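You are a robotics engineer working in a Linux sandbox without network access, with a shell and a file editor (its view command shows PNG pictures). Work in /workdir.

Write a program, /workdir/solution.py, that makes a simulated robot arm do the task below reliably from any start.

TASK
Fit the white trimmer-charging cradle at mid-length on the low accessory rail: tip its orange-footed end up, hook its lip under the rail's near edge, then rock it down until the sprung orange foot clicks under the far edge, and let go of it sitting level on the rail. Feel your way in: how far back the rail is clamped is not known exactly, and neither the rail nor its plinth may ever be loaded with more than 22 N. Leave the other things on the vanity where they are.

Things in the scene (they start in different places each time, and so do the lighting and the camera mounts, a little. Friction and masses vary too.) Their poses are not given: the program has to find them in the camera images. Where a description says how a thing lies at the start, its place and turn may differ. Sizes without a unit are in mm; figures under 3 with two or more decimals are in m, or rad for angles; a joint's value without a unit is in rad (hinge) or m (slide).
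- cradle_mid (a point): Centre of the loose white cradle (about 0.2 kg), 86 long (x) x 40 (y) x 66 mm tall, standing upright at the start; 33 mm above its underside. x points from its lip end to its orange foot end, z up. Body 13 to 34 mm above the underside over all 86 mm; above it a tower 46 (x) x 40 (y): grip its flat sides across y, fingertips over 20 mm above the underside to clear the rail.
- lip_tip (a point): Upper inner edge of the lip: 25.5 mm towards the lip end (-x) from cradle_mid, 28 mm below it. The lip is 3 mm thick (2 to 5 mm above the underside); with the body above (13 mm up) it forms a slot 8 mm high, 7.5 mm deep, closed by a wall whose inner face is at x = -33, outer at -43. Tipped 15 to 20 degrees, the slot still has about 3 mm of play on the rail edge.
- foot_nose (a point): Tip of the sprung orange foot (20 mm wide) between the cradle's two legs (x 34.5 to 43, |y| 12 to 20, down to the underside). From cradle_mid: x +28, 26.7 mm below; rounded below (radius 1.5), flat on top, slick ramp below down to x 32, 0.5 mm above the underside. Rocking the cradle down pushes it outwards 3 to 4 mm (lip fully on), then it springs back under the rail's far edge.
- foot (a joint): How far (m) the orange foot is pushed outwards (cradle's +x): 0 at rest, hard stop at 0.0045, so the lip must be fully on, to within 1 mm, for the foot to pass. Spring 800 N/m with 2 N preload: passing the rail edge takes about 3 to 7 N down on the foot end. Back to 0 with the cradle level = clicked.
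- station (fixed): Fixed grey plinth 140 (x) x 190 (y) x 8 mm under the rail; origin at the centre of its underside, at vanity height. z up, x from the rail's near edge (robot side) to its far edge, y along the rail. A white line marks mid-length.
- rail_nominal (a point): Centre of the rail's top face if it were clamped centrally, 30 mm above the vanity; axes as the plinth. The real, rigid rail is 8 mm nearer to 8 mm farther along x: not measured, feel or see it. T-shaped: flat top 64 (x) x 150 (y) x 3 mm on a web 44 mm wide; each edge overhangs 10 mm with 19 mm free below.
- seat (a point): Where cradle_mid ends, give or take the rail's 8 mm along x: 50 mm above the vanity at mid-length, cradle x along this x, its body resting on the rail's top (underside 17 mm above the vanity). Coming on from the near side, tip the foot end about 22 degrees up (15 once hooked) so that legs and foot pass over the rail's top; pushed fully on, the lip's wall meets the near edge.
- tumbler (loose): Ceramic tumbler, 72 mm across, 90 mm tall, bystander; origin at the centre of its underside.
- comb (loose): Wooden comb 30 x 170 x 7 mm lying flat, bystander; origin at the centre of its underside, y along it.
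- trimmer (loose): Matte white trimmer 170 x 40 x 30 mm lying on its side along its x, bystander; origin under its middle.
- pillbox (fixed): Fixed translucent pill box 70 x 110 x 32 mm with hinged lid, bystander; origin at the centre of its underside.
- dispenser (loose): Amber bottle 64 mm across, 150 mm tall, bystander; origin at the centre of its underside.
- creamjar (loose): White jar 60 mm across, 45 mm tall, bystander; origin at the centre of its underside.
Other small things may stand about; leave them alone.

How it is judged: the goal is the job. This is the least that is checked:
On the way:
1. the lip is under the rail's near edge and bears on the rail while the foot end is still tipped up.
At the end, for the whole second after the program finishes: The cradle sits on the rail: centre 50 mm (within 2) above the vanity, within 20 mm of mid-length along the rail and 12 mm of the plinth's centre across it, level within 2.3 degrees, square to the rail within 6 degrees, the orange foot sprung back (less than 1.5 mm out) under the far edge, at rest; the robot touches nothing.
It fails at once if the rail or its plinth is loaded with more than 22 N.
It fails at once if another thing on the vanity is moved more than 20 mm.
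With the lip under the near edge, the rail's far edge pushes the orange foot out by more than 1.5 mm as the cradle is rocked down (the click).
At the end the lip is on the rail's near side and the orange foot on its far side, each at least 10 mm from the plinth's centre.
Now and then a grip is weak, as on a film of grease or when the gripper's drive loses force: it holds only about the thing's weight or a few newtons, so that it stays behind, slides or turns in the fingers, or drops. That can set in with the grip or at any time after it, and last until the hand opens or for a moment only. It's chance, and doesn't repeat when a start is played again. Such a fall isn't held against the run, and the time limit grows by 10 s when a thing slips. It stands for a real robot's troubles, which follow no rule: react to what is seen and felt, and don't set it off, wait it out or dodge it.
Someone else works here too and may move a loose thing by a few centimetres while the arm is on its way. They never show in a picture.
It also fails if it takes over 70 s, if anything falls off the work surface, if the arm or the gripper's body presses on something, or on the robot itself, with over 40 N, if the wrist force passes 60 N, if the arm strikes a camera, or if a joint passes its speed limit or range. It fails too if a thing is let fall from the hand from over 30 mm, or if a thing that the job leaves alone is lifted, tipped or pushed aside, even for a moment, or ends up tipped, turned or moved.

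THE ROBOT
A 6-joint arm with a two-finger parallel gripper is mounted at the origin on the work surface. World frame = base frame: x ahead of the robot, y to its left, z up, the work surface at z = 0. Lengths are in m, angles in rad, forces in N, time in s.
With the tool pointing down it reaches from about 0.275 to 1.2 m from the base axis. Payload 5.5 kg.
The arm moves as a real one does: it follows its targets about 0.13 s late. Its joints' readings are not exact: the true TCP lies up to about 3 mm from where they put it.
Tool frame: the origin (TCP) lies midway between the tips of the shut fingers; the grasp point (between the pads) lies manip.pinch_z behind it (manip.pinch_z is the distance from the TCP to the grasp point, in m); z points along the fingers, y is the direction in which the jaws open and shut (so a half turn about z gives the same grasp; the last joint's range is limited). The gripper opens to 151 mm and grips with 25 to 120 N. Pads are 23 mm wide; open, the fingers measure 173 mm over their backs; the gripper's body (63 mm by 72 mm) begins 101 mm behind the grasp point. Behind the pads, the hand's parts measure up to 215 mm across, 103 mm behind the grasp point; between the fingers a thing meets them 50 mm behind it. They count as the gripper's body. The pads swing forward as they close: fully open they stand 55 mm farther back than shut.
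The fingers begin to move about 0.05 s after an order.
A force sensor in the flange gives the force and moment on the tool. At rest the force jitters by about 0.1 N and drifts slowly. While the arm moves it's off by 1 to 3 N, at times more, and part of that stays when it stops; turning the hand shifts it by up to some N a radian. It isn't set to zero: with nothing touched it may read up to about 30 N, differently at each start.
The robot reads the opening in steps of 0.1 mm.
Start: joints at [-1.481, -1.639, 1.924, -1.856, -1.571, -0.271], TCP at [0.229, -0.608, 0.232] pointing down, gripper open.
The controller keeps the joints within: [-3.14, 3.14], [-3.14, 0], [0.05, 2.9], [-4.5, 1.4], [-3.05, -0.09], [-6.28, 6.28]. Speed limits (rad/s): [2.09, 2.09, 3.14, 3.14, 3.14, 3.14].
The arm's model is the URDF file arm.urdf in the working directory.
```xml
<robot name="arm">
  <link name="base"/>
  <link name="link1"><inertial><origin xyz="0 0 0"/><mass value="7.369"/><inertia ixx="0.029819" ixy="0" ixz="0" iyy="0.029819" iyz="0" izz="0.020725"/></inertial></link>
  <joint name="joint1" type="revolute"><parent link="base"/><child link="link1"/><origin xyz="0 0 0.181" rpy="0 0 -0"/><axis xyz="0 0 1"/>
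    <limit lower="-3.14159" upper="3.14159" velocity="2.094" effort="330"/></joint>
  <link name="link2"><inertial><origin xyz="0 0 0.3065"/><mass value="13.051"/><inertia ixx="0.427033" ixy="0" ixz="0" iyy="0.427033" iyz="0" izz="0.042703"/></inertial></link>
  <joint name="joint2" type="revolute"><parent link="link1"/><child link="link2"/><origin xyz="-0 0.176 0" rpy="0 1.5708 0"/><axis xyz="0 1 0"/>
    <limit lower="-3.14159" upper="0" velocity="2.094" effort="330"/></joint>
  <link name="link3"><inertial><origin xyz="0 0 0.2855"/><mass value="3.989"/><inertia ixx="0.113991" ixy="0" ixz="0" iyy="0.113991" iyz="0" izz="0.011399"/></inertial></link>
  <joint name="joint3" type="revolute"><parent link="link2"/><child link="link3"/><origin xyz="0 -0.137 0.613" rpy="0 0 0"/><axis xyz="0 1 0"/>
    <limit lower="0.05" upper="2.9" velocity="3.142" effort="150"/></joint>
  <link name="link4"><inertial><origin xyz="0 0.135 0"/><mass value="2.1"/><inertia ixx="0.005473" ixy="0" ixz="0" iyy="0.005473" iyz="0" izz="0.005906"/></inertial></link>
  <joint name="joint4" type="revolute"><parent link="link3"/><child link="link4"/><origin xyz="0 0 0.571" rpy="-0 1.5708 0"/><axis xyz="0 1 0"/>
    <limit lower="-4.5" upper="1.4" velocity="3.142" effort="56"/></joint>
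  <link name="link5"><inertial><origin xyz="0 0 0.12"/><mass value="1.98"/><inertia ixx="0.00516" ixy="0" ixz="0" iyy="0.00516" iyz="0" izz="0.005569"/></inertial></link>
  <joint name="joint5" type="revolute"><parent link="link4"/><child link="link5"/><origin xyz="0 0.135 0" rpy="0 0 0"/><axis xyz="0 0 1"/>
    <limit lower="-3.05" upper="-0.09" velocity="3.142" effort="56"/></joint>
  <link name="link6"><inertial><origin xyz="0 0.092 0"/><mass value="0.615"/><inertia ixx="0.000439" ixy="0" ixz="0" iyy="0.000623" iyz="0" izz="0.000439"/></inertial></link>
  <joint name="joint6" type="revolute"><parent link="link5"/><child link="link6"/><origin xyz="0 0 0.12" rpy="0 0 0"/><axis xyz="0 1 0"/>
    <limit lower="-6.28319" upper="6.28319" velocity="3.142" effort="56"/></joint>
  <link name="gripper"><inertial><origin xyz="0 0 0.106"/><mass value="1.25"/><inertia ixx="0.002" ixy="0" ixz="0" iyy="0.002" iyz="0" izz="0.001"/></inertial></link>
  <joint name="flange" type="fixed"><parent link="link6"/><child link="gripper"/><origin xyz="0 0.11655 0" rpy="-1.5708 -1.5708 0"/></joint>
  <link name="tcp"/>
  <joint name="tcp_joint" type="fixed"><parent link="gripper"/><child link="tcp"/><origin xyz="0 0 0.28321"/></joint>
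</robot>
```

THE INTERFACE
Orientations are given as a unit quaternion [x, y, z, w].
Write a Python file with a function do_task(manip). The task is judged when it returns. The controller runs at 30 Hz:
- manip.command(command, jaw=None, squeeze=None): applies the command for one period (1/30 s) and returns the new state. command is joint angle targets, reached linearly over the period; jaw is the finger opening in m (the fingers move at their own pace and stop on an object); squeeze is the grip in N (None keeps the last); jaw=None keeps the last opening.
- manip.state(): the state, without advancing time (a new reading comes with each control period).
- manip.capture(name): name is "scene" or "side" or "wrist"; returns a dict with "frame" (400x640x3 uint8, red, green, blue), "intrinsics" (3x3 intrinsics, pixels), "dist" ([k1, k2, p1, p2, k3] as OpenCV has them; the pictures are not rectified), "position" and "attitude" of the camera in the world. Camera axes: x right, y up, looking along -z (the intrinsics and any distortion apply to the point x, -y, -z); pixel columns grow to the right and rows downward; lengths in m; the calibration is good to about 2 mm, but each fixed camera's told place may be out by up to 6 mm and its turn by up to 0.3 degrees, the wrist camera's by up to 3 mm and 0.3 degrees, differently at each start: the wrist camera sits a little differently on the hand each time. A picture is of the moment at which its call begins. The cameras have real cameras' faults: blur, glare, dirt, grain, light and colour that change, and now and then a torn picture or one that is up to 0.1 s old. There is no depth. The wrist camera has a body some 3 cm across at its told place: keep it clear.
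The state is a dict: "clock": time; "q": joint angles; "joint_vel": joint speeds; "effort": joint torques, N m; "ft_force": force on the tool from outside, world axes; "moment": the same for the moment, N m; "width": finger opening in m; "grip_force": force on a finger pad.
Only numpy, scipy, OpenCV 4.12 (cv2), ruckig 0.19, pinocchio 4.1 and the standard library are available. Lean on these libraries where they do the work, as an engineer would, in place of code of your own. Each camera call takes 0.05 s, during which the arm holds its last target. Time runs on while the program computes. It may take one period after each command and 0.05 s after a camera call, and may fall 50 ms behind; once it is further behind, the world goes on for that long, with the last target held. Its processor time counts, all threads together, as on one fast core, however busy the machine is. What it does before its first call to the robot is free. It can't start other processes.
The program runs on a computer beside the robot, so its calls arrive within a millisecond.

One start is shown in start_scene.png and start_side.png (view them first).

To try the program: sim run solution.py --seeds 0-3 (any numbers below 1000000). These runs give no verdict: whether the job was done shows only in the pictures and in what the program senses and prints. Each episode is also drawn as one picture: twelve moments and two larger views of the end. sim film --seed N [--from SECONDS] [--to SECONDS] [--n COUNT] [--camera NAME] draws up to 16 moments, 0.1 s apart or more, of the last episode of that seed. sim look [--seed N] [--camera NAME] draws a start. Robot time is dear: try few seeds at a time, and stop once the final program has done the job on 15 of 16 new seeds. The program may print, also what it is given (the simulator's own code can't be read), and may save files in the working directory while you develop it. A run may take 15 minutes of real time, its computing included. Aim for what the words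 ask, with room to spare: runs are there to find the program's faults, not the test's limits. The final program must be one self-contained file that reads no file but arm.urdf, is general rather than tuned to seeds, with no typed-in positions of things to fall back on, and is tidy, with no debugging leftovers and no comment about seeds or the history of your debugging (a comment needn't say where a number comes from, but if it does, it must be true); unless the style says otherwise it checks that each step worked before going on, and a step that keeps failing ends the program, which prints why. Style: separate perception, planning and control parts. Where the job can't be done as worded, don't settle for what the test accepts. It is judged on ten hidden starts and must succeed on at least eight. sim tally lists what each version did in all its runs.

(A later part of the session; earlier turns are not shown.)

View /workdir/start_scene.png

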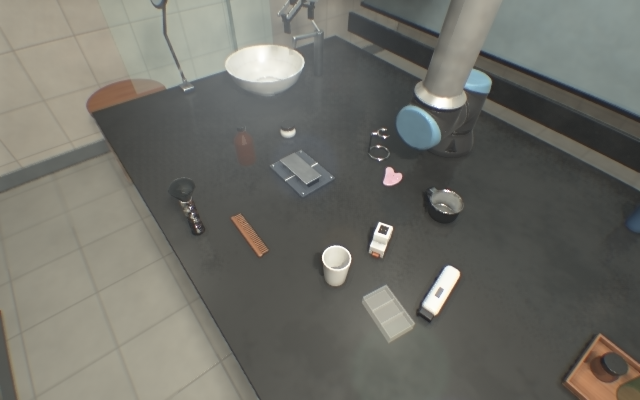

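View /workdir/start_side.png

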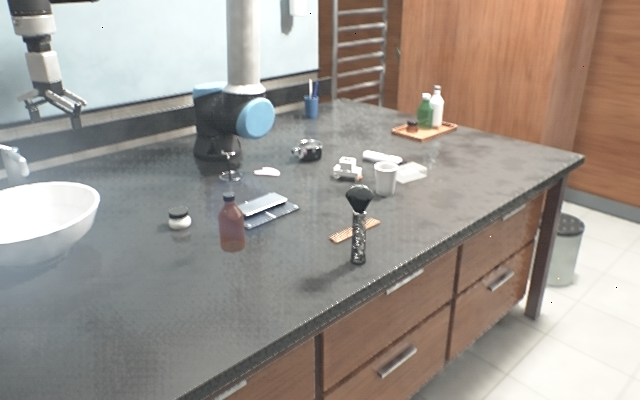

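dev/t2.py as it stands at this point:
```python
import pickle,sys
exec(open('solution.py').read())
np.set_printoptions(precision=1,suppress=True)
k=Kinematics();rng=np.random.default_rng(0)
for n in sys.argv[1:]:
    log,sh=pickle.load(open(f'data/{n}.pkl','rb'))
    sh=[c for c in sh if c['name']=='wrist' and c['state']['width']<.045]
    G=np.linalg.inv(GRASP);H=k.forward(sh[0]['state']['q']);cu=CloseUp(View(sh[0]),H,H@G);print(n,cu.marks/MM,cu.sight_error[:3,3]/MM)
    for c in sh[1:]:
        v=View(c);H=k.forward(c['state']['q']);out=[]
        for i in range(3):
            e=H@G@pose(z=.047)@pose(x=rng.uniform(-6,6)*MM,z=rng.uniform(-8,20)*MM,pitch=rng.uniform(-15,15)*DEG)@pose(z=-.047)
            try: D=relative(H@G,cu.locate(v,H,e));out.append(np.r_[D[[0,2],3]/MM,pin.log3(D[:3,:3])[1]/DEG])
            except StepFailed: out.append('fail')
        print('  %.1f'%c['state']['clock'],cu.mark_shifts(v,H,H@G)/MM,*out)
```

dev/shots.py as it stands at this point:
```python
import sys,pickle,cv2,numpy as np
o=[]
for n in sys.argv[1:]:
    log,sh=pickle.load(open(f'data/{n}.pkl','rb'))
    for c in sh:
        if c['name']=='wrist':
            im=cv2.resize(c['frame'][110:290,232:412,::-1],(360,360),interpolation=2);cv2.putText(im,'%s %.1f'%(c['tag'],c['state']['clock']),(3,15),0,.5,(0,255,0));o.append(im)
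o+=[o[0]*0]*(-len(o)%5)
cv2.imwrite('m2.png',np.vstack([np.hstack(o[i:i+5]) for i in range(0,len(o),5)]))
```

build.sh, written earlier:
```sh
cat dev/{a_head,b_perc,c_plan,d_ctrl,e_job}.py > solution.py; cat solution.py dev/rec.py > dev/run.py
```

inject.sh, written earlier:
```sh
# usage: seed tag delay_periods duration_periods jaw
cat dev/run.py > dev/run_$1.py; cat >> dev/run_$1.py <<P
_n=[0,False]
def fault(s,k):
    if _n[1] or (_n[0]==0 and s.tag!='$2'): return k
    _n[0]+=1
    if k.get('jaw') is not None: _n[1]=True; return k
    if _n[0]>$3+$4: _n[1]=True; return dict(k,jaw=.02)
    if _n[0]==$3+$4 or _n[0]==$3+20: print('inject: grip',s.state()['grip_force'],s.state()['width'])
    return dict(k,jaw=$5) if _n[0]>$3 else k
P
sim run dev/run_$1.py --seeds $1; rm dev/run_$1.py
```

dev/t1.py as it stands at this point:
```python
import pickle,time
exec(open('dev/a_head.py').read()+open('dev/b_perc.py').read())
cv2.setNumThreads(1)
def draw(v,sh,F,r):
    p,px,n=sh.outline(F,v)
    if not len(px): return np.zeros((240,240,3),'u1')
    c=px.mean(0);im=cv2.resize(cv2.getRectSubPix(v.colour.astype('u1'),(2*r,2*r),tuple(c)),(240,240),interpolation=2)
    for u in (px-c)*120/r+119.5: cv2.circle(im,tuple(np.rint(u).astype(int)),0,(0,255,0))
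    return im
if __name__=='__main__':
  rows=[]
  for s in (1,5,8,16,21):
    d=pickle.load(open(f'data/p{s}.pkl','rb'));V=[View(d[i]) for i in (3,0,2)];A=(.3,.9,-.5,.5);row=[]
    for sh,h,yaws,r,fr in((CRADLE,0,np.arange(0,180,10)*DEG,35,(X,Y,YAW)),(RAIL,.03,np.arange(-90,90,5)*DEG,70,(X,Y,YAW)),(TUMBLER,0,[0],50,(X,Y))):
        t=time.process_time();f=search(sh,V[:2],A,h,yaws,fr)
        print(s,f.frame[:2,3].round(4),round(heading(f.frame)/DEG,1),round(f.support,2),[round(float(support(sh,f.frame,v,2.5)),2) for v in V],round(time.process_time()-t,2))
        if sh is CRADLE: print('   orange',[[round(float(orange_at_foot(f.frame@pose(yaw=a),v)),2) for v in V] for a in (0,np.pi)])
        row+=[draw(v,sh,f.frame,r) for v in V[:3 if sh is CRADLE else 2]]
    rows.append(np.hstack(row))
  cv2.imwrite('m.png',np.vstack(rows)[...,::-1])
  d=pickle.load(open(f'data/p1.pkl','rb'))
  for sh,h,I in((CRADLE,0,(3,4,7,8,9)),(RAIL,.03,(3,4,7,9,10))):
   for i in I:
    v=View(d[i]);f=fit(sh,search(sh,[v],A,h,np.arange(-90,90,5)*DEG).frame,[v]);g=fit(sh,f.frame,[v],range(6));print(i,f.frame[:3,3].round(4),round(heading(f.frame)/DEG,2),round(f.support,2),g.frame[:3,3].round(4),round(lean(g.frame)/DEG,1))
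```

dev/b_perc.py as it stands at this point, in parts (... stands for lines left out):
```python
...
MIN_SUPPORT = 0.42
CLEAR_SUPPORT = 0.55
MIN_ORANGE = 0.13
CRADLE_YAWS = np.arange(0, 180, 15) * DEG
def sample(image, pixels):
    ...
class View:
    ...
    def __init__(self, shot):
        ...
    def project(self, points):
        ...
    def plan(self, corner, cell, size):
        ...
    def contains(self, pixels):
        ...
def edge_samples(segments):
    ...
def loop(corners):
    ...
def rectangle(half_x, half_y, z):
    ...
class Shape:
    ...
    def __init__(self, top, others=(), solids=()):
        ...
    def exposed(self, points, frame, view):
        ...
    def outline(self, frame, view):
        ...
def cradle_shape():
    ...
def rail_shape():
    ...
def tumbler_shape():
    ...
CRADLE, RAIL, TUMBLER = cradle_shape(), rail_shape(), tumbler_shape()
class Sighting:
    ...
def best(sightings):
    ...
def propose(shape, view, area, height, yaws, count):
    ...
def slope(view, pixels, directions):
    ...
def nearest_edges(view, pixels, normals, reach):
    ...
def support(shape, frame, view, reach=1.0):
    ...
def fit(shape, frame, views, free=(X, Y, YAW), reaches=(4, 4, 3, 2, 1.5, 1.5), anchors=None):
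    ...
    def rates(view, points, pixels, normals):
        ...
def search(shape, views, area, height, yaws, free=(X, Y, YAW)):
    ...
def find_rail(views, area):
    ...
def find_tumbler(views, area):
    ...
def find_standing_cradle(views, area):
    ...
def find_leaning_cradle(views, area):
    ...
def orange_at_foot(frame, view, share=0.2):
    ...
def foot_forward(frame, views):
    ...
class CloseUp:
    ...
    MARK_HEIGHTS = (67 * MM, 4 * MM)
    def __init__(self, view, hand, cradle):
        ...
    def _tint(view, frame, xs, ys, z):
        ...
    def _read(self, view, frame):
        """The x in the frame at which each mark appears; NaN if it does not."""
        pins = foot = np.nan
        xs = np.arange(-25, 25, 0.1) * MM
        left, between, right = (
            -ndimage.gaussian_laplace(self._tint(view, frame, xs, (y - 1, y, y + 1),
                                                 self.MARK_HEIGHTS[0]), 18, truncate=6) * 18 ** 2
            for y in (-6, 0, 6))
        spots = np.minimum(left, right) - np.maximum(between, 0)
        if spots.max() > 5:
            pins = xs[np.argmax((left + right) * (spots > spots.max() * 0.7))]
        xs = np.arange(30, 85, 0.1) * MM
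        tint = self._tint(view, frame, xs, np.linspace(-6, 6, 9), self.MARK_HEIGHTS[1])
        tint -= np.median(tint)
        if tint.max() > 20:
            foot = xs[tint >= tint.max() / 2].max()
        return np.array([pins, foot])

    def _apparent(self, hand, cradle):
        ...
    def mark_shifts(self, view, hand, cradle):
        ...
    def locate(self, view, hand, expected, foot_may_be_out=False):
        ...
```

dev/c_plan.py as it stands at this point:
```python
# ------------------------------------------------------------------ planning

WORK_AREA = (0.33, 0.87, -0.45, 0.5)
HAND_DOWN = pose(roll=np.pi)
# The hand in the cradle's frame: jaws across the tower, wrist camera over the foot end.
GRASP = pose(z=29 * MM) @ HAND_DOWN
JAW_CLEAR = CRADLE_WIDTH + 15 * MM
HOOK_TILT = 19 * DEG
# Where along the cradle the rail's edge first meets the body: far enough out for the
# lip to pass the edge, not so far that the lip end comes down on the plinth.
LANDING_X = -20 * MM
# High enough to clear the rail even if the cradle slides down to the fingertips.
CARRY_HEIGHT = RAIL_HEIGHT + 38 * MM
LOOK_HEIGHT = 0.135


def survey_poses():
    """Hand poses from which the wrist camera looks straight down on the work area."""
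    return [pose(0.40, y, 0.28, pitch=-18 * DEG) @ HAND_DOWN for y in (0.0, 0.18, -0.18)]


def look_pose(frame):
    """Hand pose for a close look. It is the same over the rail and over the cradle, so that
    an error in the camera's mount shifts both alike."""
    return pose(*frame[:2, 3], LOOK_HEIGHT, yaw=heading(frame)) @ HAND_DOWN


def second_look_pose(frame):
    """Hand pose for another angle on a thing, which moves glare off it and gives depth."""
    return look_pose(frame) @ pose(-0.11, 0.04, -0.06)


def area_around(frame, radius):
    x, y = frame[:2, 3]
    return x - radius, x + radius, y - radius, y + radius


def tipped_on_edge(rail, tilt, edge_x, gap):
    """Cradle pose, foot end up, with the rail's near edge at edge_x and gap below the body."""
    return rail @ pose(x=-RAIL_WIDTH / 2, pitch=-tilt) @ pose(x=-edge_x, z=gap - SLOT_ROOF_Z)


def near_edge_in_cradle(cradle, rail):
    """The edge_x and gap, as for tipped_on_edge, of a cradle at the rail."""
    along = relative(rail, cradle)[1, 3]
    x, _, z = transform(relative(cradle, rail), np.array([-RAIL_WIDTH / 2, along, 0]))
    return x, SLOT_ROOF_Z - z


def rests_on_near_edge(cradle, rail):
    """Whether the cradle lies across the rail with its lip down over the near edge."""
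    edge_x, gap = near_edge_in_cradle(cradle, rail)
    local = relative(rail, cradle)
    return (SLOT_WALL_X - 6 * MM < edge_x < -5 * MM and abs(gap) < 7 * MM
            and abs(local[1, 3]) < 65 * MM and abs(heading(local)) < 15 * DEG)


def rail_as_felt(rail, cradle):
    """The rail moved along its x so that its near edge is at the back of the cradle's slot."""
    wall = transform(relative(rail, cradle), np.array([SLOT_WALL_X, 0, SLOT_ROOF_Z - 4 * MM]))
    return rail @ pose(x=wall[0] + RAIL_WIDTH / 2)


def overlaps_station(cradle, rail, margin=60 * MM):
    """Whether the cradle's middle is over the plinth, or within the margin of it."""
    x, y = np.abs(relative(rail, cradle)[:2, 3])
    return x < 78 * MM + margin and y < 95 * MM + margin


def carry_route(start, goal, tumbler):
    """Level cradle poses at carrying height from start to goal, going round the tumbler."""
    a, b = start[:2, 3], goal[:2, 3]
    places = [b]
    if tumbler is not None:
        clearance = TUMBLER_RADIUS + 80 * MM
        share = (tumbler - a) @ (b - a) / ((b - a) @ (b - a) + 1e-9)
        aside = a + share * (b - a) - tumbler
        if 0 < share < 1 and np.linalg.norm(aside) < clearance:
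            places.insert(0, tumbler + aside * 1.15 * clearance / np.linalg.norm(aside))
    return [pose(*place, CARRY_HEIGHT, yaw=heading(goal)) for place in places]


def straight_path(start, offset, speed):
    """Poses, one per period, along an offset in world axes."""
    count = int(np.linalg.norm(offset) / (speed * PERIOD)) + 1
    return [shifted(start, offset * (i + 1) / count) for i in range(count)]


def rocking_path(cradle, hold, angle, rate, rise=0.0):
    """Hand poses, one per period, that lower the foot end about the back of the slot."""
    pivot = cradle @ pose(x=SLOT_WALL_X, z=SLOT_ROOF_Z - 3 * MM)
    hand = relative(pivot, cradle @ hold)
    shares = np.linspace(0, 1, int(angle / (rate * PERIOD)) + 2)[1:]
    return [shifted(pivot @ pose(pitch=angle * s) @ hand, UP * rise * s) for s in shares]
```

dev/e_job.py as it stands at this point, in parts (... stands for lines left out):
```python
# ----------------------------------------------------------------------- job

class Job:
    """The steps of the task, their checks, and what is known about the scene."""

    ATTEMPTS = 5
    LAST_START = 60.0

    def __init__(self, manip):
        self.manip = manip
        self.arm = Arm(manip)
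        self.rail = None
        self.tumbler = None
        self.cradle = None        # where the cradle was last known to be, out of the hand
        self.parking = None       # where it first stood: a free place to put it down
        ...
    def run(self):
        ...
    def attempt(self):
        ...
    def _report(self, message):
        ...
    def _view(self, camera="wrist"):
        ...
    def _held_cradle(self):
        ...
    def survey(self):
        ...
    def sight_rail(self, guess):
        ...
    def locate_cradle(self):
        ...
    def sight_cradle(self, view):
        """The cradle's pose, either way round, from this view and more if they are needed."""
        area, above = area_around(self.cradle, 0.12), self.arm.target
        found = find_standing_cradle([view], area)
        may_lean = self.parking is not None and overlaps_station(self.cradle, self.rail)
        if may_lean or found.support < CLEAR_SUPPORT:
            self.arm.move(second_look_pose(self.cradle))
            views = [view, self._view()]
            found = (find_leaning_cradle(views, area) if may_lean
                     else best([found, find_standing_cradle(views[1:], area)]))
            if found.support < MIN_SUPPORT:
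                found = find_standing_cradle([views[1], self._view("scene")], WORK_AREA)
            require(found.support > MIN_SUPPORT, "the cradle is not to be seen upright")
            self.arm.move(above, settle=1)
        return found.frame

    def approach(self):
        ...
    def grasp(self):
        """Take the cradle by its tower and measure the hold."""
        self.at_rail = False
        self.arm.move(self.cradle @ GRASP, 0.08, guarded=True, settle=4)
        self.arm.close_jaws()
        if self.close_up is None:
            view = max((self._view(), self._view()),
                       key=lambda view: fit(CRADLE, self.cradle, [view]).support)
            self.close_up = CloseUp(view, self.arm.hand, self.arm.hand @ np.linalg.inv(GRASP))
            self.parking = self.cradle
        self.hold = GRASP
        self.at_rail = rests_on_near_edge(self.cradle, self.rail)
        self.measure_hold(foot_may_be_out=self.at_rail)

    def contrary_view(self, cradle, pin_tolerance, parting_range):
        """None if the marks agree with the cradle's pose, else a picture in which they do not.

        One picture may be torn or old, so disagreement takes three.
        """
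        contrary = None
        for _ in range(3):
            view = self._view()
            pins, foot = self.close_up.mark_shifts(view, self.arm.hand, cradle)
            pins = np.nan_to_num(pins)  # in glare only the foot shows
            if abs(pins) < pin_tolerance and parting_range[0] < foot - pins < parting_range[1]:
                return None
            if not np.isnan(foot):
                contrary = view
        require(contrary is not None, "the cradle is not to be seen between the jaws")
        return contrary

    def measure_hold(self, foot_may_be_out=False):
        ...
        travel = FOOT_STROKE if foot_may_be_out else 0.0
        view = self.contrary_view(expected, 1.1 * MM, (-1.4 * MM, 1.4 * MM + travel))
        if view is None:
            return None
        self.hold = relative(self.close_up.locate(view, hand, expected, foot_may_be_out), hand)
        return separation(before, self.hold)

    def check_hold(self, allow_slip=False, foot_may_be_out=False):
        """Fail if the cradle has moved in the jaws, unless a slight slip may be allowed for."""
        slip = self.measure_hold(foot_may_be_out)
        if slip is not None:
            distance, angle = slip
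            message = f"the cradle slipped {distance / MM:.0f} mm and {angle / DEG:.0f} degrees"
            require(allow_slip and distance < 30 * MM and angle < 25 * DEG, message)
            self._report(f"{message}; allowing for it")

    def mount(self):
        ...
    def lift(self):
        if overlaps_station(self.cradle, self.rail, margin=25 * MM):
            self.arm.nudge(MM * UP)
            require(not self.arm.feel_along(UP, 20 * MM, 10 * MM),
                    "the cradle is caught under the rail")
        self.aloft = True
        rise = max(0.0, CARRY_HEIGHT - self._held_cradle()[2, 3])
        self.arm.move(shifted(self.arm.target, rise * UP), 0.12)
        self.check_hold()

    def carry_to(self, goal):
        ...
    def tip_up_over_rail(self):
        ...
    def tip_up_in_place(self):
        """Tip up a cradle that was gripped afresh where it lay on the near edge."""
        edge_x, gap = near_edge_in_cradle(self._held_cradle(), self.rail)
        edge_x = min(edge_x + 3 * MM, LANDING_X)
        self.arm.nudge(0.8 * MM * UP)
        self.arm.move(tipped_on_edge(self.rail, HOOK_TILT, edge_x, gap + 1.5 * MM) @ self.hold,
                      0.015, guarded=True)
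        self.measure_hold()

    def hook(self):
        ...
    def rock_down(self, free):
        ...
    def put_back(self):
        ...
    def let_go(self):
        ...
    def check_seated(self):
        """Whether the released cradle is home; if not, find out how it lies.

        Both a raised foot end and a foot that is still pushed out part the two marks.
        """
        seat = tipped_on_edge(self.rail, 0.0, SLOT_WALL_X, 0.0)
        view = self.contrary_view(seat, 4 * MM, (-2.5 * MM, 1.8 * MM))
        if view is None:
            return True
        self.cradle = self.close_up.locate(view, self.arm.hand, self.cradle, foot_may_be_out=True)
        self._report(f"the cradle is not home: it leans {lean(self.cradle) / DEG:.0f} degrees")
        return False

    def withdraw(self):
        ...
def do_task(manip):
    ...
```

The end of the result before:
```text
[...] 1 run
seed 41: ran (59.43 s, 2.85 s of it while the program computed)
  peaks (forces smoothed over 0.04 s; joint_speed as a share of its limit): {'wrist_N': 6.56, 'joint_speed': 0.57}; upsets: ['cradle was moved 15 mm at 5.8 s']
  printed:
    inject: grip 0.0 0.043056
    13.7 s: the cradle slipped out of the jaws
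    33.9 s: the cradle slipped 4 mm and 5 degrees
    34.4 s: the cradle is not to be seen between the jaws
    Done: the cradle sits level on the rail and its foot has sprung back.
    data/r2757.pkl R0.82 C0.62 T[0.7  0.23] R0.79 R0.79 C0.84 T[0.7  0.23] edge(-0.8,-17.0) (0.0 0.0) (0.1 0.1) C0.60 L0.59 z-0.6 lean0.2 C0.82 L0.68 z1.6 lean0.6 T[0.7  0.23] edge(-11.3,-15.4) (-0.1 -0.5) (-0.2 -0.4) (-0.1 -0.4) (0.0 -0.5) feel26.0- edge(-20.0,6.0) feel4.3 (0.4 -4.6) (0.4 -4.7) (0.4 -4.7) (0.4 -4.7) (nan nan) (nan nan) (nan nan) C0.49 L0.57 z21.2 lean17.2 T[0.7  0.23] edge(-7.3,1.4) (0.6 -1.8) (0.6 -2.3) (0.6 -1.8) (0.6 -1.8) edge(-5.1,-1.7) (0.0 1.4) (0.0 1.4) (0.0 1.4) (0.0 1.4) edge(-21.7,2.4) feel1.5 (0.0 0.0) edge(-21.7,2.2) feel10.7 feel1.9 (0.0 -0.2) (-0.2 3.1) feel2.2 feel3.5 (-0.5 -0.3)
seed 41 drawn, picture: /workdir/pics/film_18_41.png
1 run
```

```bash
cd /workdir; python3 dev/plot.py carry_to r2751 r2757; sim film --seed 41 --from 31 --to 59 --n 16 --camera wrist; python3 -c "
import pickle
for n in 'r2757 r3533 r5342 r2834'.split():
  log,_=pickle.load(open(f'data/{n}.pkl','rb'));print(n,[int(l[2]['grip_force']) for l in log[240::15]])"
```

View /workdir/m.png

```text
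picture: /workdir/pics/part_0_41.png
r2757 [0, 25, 60, 61, 61, 61, 61, 60, 0, 0, 0, 0, 0, 0, 0, 0, 0, 0, 0, 0, 0, 0, 0, 0, 0, 0, 0, 53, 49, 49, 49, 49, 49, 49, 49, 49, 49, 49, 49, 49, 49, 49, 49, 49, 49, 48, 0, 0, 0, 0, 0, 0, 0, 0, 0, 0, 0, 0, 0, 3, 60, 60, 60, 60, 60, 61, 61, 61, 61, 61, 61, 61, 61, 61, 61, 61, 61, 61, 61, 62, 61, 61, 61, 61, 61, 61, 61, 62, 0, 0, 0]
r3533 [0, 0, 20, 12, 67, 67, 67, 67, 67, 67, 67, 67, 67, 0, 0, 0, 0, 0, 0, 0, 0, 0, 0, 32, 60, 60, 60, 60, 60, 60, 60, 61, 61, 61, 61, 61, 61, 61, 61, 61, 61, 61, 61, 61, 61, 61, 61, 61, 61, 61, 61, 61, 61, 61, 61, 62, 61, 61, 61, 61, 61, 61, 61, 0, 0, 0]
r5342 [60, 67, 67, 67, 67, 67, 67, 67, 67, 67, 67, 0, 0, 0, 0, 0, 0, 0, 0, 0, 0, 32, 60, 60, 60, 60, 60, 60, 60, 60, 60, 60, 60, 60, 60, 60, 60, 60, 61, 60, 60, 60, 60, 60, 60, 60, 61, 61, 61, 61, 61, 61, 61, 62, 62, 61, 61, 62, 61, 61, 61, 62, 0, 0, 0]
r2834 [0, 53, 27, 27, 27, 27, 27, 27, 27, 27, 27, 28, 67, 67, 67, 67, 67, 67, 67, 67, 68, 68, 68, 68, 68, 68, 68, 68, 67, 67, 67, 67, 67, 67, 68, 67, 67, 67, 68, 67, 67, 67, 0, 0, 0]
```

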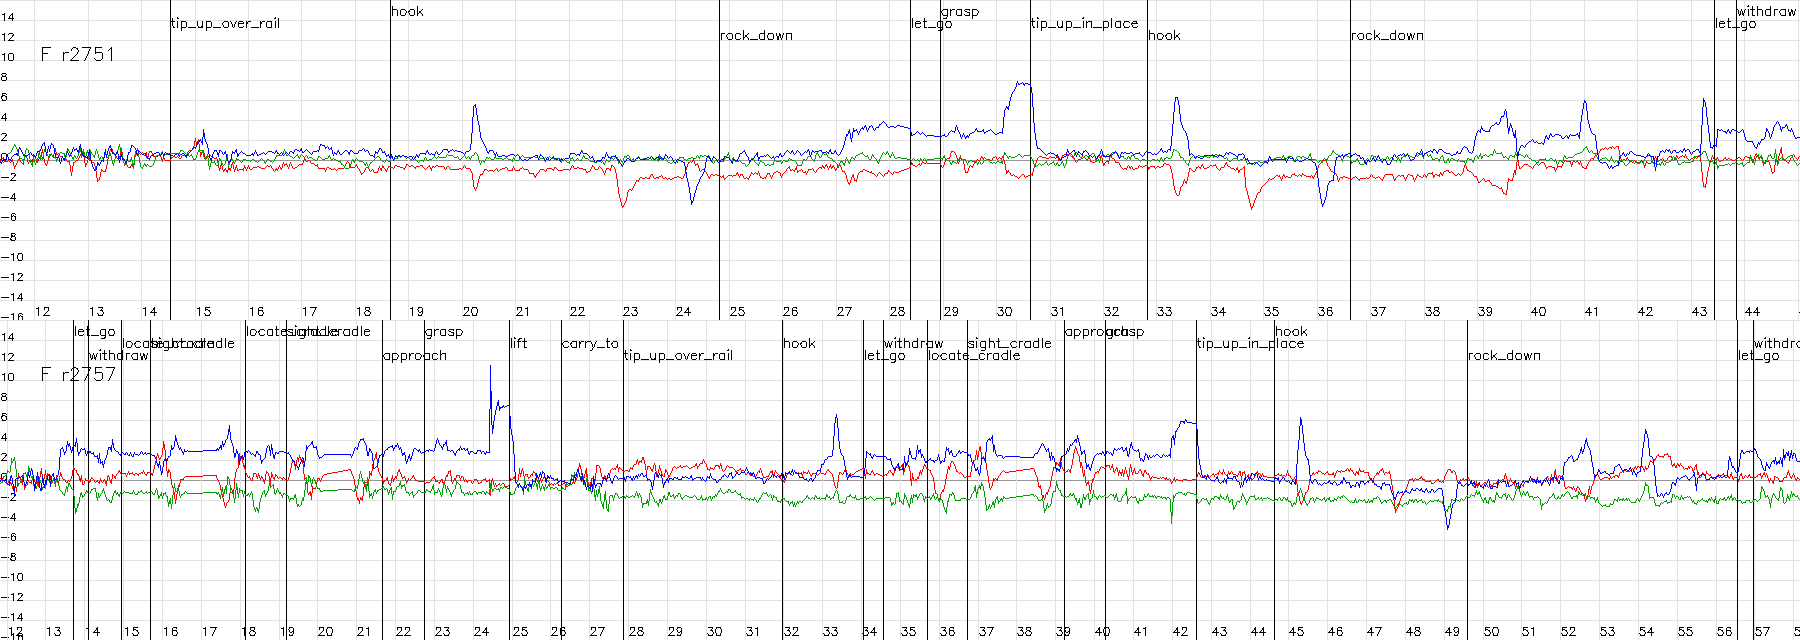

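View /workdir/pics/part_0_41.png

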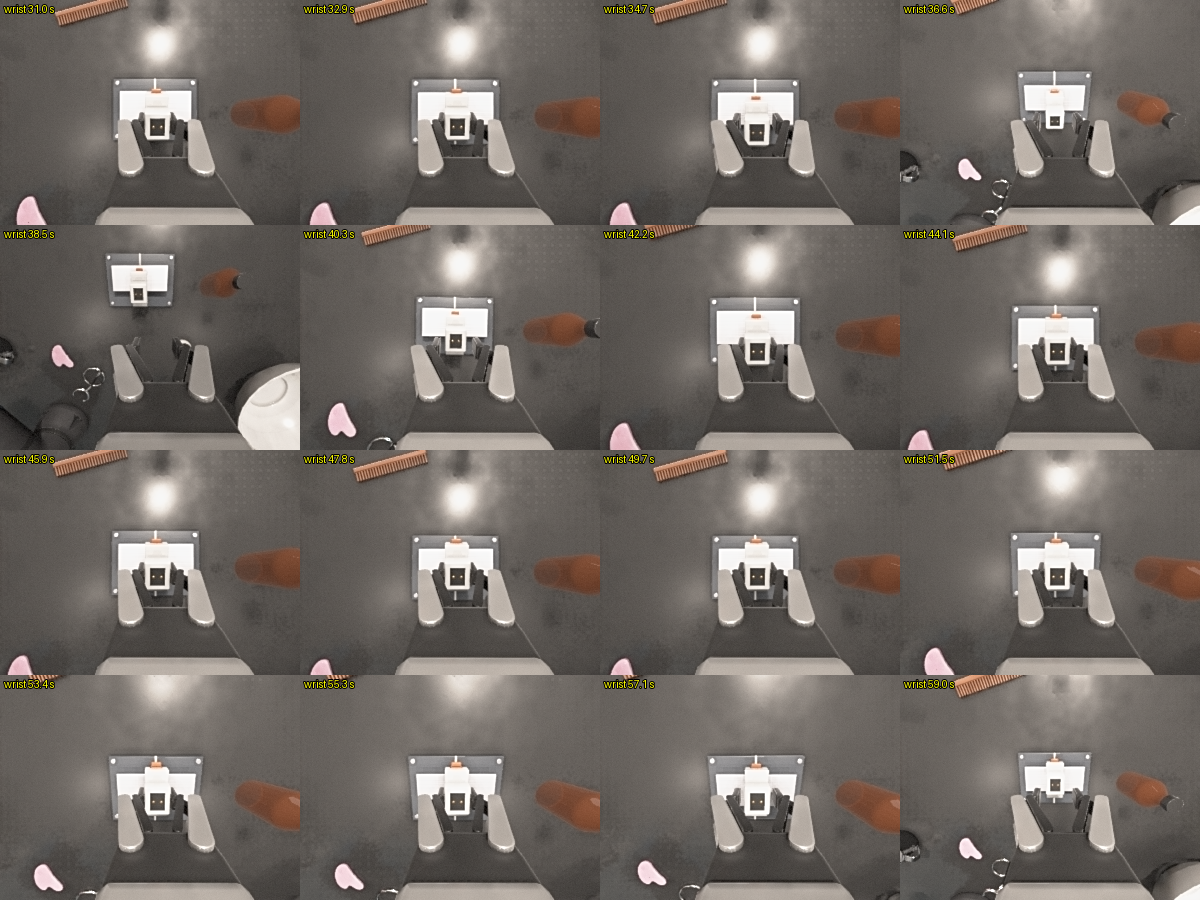

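```bash
cd /workdir; cat > dev/ed.py <<'E'
def cut(s,a,b,new):
    i=s.index(a);j=s.index(b,i) if b else len(s);return s[:i]+new+s[j:]
def rep(s,a,b):
    assert a in s,a;return s.replace(a,b)
E
python3 - <<'E'
exec(open('dev/ed.py').read())
s=open('dev/b_perc.py').read()
s=cut(s,"        xs = np.arange(-25, 25","        tint = self._tint(view, frame, xs, np.lin",'''        xs = np.arange(-30, 30, 0.1) * MM
        lines = np.array([self._tint(view, frame, xs, np.linspace(y - 2, y + 2, 7),
                                     self.MARK_HEIGHTS[0]) for y in (-6, 0, 6)])
        lines -= ndimage.median_filter(lines, (1, 161))
        left, between, right = ndimage.gaussian_filter1d(lines, 12)
        spots = np.minimum(left, right) - np.maximum(between, 0)
        if spots.max() > 7:
            near = np.abs(xs - xs[spots.argmax()]) < 5 * MM
            both = (left + right)[near]
            pins = np.average(xs[near], weights=np.maximum(both - 0.3 * both.max(), 0))
        xs = np.arange(10, 90, 0.1) * MM
''')
open('dev/b_perc.py','w').write(s)
s=open('dev/c_plan.py').read()
s=rep(s,"edge_x < -5 * MM","edge_x < 3 * MM");open('dev/c_plan.py','w').write(s)
s=open('dev/e_job.py').read()
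s=cut(s,"    def contrary_view","    def check_hold",'''    def contrary_view(self, cradle, agree):
        """None if the marks' shifts from a pose agree with it, else a picture in which they don't.

        One picture may be torn or old, so disagreement takes three.
        """
        contrary = None
        for _ in range(3):
            view = self._view()
            pins, foot = self.close_up.mark_shifts(view, self.arm.hand, cradle)
            if agree(np.nan_to_num(pins), foot):  # in glare only the foot shows
                return None
            if not np.isnan(foot):
                contrary = view
        require(contrary is not None, "the cradle is not to be seen between the jaws")
        return contrary

    def measure_hold(self, tolerance, foot_may_be_out=False):
        """Update the hold if a mark is off. Returns the change's distance and angle, or None."""
        hand, before = self.arm.hand, self.hold
        expected = hand @ np.linalg.inv(before)
        travel = FOOT_STROKE if foot_may_be_out else 0.0
        view = self.contrary_view(expected, lambda pins, foot: (
            abs(pins) < tolerance and -tolerance < foot < tolerance + travel))
        if view is None:
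            return None
        self.hold = relative(self.close_up.locate(view, hand, expected, foot_may_be_out), hand)
        return separation(before, self.hold)

''')
s=rep(s,"self.measure_hold(foot_may_be_out)","self.measure_hold(self.SLIP_TOLERANCE, foot_may_be_out)")
s=rep(s,"self.measure_hold(foot_may_be_out=self.at_rail)","self.measure_hold(self.SLIP_TOLERANCE / 2, foot_may_be_out=self.at_rail)")
s=rep(s,"self.measure_hold()","self.measure_hold(self.SLIP_TOLERANCE / 2)")
s=rep(s,"    LAST_START = 60.0\n","    LAST_START = 60.0\n    SLIP_TOLERANCE = 1.3 * MM\n")
s=rep(s,"self.contrary_view(seat, 4 * MM, (-2.5 * MM, 1.8 * MM))","self.contrary_view(seat, lambda pins, foot: (\n            abs(pins) < 4 * MM and -2.5 * MM < foot - pins < 1.8 * MM))")
s=rep(s,'''        may_lean = self.parking is not None and overlaps_station(self.cradle, self.rail)
        if may_lean or found.support < CLEAR_SUPPORT:''','''        clear = found.support > CLEAR_SUPPORT
        may_lean = self.parking is not None and (
            overlaps_station(found.frame, self.rail, 45 * MM) if clear
            else overlaps_station(self.cradle, self.rail, 90 * MM))
        if may_lean or not clear:''')
s=rep(s,"margin=25 * MM","25 * MM")
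open('dev/e_job.py','w').write(s)
s=open('dev/c_plan.py').read().replace("margin=60 * MM","margin");s=rep(s,", rise=0.0","");s=rep(s,"shifted(pivot @ pose(pitch=angle * s) @ hand, UP * rise * s) for s in shares","pivot @ pose(pitch=angle * share) @ hand for share in shares");open('dev/c_plan.py','w').write(s)
E
bash dev/build.sh; python3 dev/t2.py r6511 r2904 r5699 r3533| cut -c1-22|paste - - - - -
bash dev/inject.sh 42 tip_up_over_rail 1 8 0.043; bash dev/inject.sh 43 tip_up_over_rail 28 8 0.043;  bash dev/inject.sh 41 carry_to 58 8 0.043
```

```text
r6511 [ 0.7 50.1] [-0.	  10.6 [ 0.2 -0.1] [-0	  11.9 [ 0.  -0.2] [-0	  14.5 [ nan -0.1] fai	  16.2 [ 0.1 -0.3] [-0
  20.0 [-0.1 -0.2] [-0	  23.8 [-0.2 -0.2] [-0	  27.2 [nan  3.] fail 	r2904 [ 0.3 50.5] [-0.	  10.4 [-0.  0.] [-0. 
  11.6 [0.  0.2] [ 0.2	  11.9 [0.  0.2] [ 0.3	  21.9 [0. 0.] [-0.1  	  21.9 [-0.  -0.1] [0.	  23.1 [-0.   0.2] [ 0
  27.1 [0.2 0.2] [0.1 	  27.3 [0.2 0.1] [0.1 	  29.1 [0.1 0.2] [0.3 	  29.3 [0.2 0.2] [0.2 	  32.4 [0.2 0.3] [0.4 
  36.8 [0.1 0.1] [0.2 	  40.4 [0.2 3.6] [ 4.3	  40.7 [0.1 3.5] [ 4.4	r5699 [ 0.3 50.2] [-0.	  11.5 [-0.1  0.1] [0.
  12.7 [-0.   0.2] [0.	  15.4 [0. 0.] [0.1 0.	  17.2 [0.  0.1] [0.1 	  21.3 [0.  0.2] [0.2 	  25.4 [0. 0.] [0.1 0.
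  29.0 [-0.  3.] [ 3.6	r3533 [ 0.2 50.2] [-0.	  10.6 [-0.  0.] [-0.1	  11.8 [6.5 2. ] [ -0.	  11.8 [6.6 2. ] [ -0.
  11.9 [6.6 1.9] [ -0.	  21.6 [0.1 0. ] [0.  	  22.9 [ 0.1 -0.2] [-0	  25.2 [0.1 0.1] [0.1 	  27.0 [0.2 0.1] [-0.1
  30.7 [0.2 0.2] [-0.1	  34.6 [0.1 0.2] [ 0.1	  38.0 [0.1 3.1] [ 3.6		
seed 42: ran (45.96 s, 1.56 s of it while the program computed)
  peaks (forces smoothed over 0.04 s; joint_speed as a share of its limit): {'wrist_N': 6.65, 'joint_speed': 0.55}
  printed:
    inject: grip 0.0 0.043056
    13.8 s: the cradle slipped out of the jaws
    Done: the cradle sits level on the rail and its foot has sprung back.
    data/r2748.pkl R0.83 C0.66 T[0.73 0.17] R0.78 R0.78 C0.78 T[0.73 0.17] edge(-4.3,-17.0) (0.0 0.0) (0.0 0.0) (0.0 -0.4) C0.43 L0.45 z28.4 lean1.1 T[0.73 0.17] edge(-33.4,10.8) (0.5 -1.2) (0.5 -1.2) (0.5 -1.3) (0.5 -1.3) feel20.0- (-0.0 -0.1) (-0.0 0.0) (-0.0 -0.3) feel26.0- edge(-20.0,6.0) feel7.6 (0.0 -0.2) edge(-20.0,-0.3) feel11.4 feel1.8 (0.1 -0.2) (0.0 3.0) feel2.0 feel2.8 (-0.5 -0.2)
seed 42 drawn, picture: /workdir/pics/film_19_42.png
1 run
seed 43: ran (66.15 s, 1.02 s of it while the program computed)
  peaks (forces smoothed over 0.04 s; joint_speed as a share of its limit): {'wrist_N': 11.85, 'joint_speed': 0.55}
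  printed:
    11.8 s: the cradle slipped out of the jaws
    17.6 s: the cradle slipped out of the jaws
    inject: grip 0.006089768841093246 0.043056
    28.4 s: the cradle slipped 35 mm and 11 degrees
    Done: the cradle sits level on the rail and its foot has sprung back.
    data/r2751.pkl R0.75 C0.59 T[0.87 0.17] R0.79 R0.79 C0.70 T[0.87 0.16]  (-0.0 -0.1) C0.71 T[0.87 0.17]  (0.2 0.0) C0.69 T[0.87 0.16]  (0.2 0.0) (0.2 -0.1) (0.1 -1.0) (nan -9.8) (nan -9.7) (nan -9.9) (nan -9.9) feel62.1 C0.68 T[0.87 0.16]  (0.2 0.0) (0.2 -0.1) (0.1 -0.9) (0.1 -0.7) feel26.0- edge(-20.0,6.0) feel4.6 (0.1 -0.8) edge(-20.0,2.7) feel12.3 feel1.9 (0.1 -0.8) (0.1 2.5) feel2.7 feel3.2 (-0.6 -1.2)
seed 43 drawn, picture: /workdir/pics/film_20_43.png
1 run
seed 41: ran (29.31 s, 4.26 s of it while the program computed)
  peaks (forces smoothed over 0.04 s; joint_speed as a share of its limit): {'wrist_N': 5.05, 'joint_speed': 0.57}; upsets: ['cradle was moved 15 mm at 5.8 s']
  printed:
    inject: grip 0.0 0.043056
    14.1 s: the cradle slipped out of the jaws
    16.6 s: the cradle is not to be seen upright
    19.9 s: the cradle is not to be seen upright
    23.3 s: the cradle is not to be seen upright
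    26.7 s: the cradle is not to be seen upright
    Stopped: 5 attempts failed.
    data/r2757.pkl R0.82 C0.62 T[0.7  0.23] R0.79 R0.79 C0.84 T[0.7  0.23] edge(-0.8,-17.0) (-0.0 0.0) (0.1 0.1) C0.42 L0.24 z21.1 lean22.9 C0.28 C0.42 L0.25 z-0.5 lean28.6 C0.28 C0.42 L0.25 z36.0 lean2.3 C0.28 C0.42 L0.25 z35.1 lean1.9 C0.28
seed 41 drawn, picture: /workdir/pics/film_21_41.png
1 run
```

View /workdir/pics/film_21_41.png

View /workdir/pics/film_20_43.png

```bash
cd /workdir; cp data/r2757.pkl data/side41.pkl; cp data/r2751.pkl data/r43.pkl; python3 dev/shots.py r2748
```

View /workdir/m2.png

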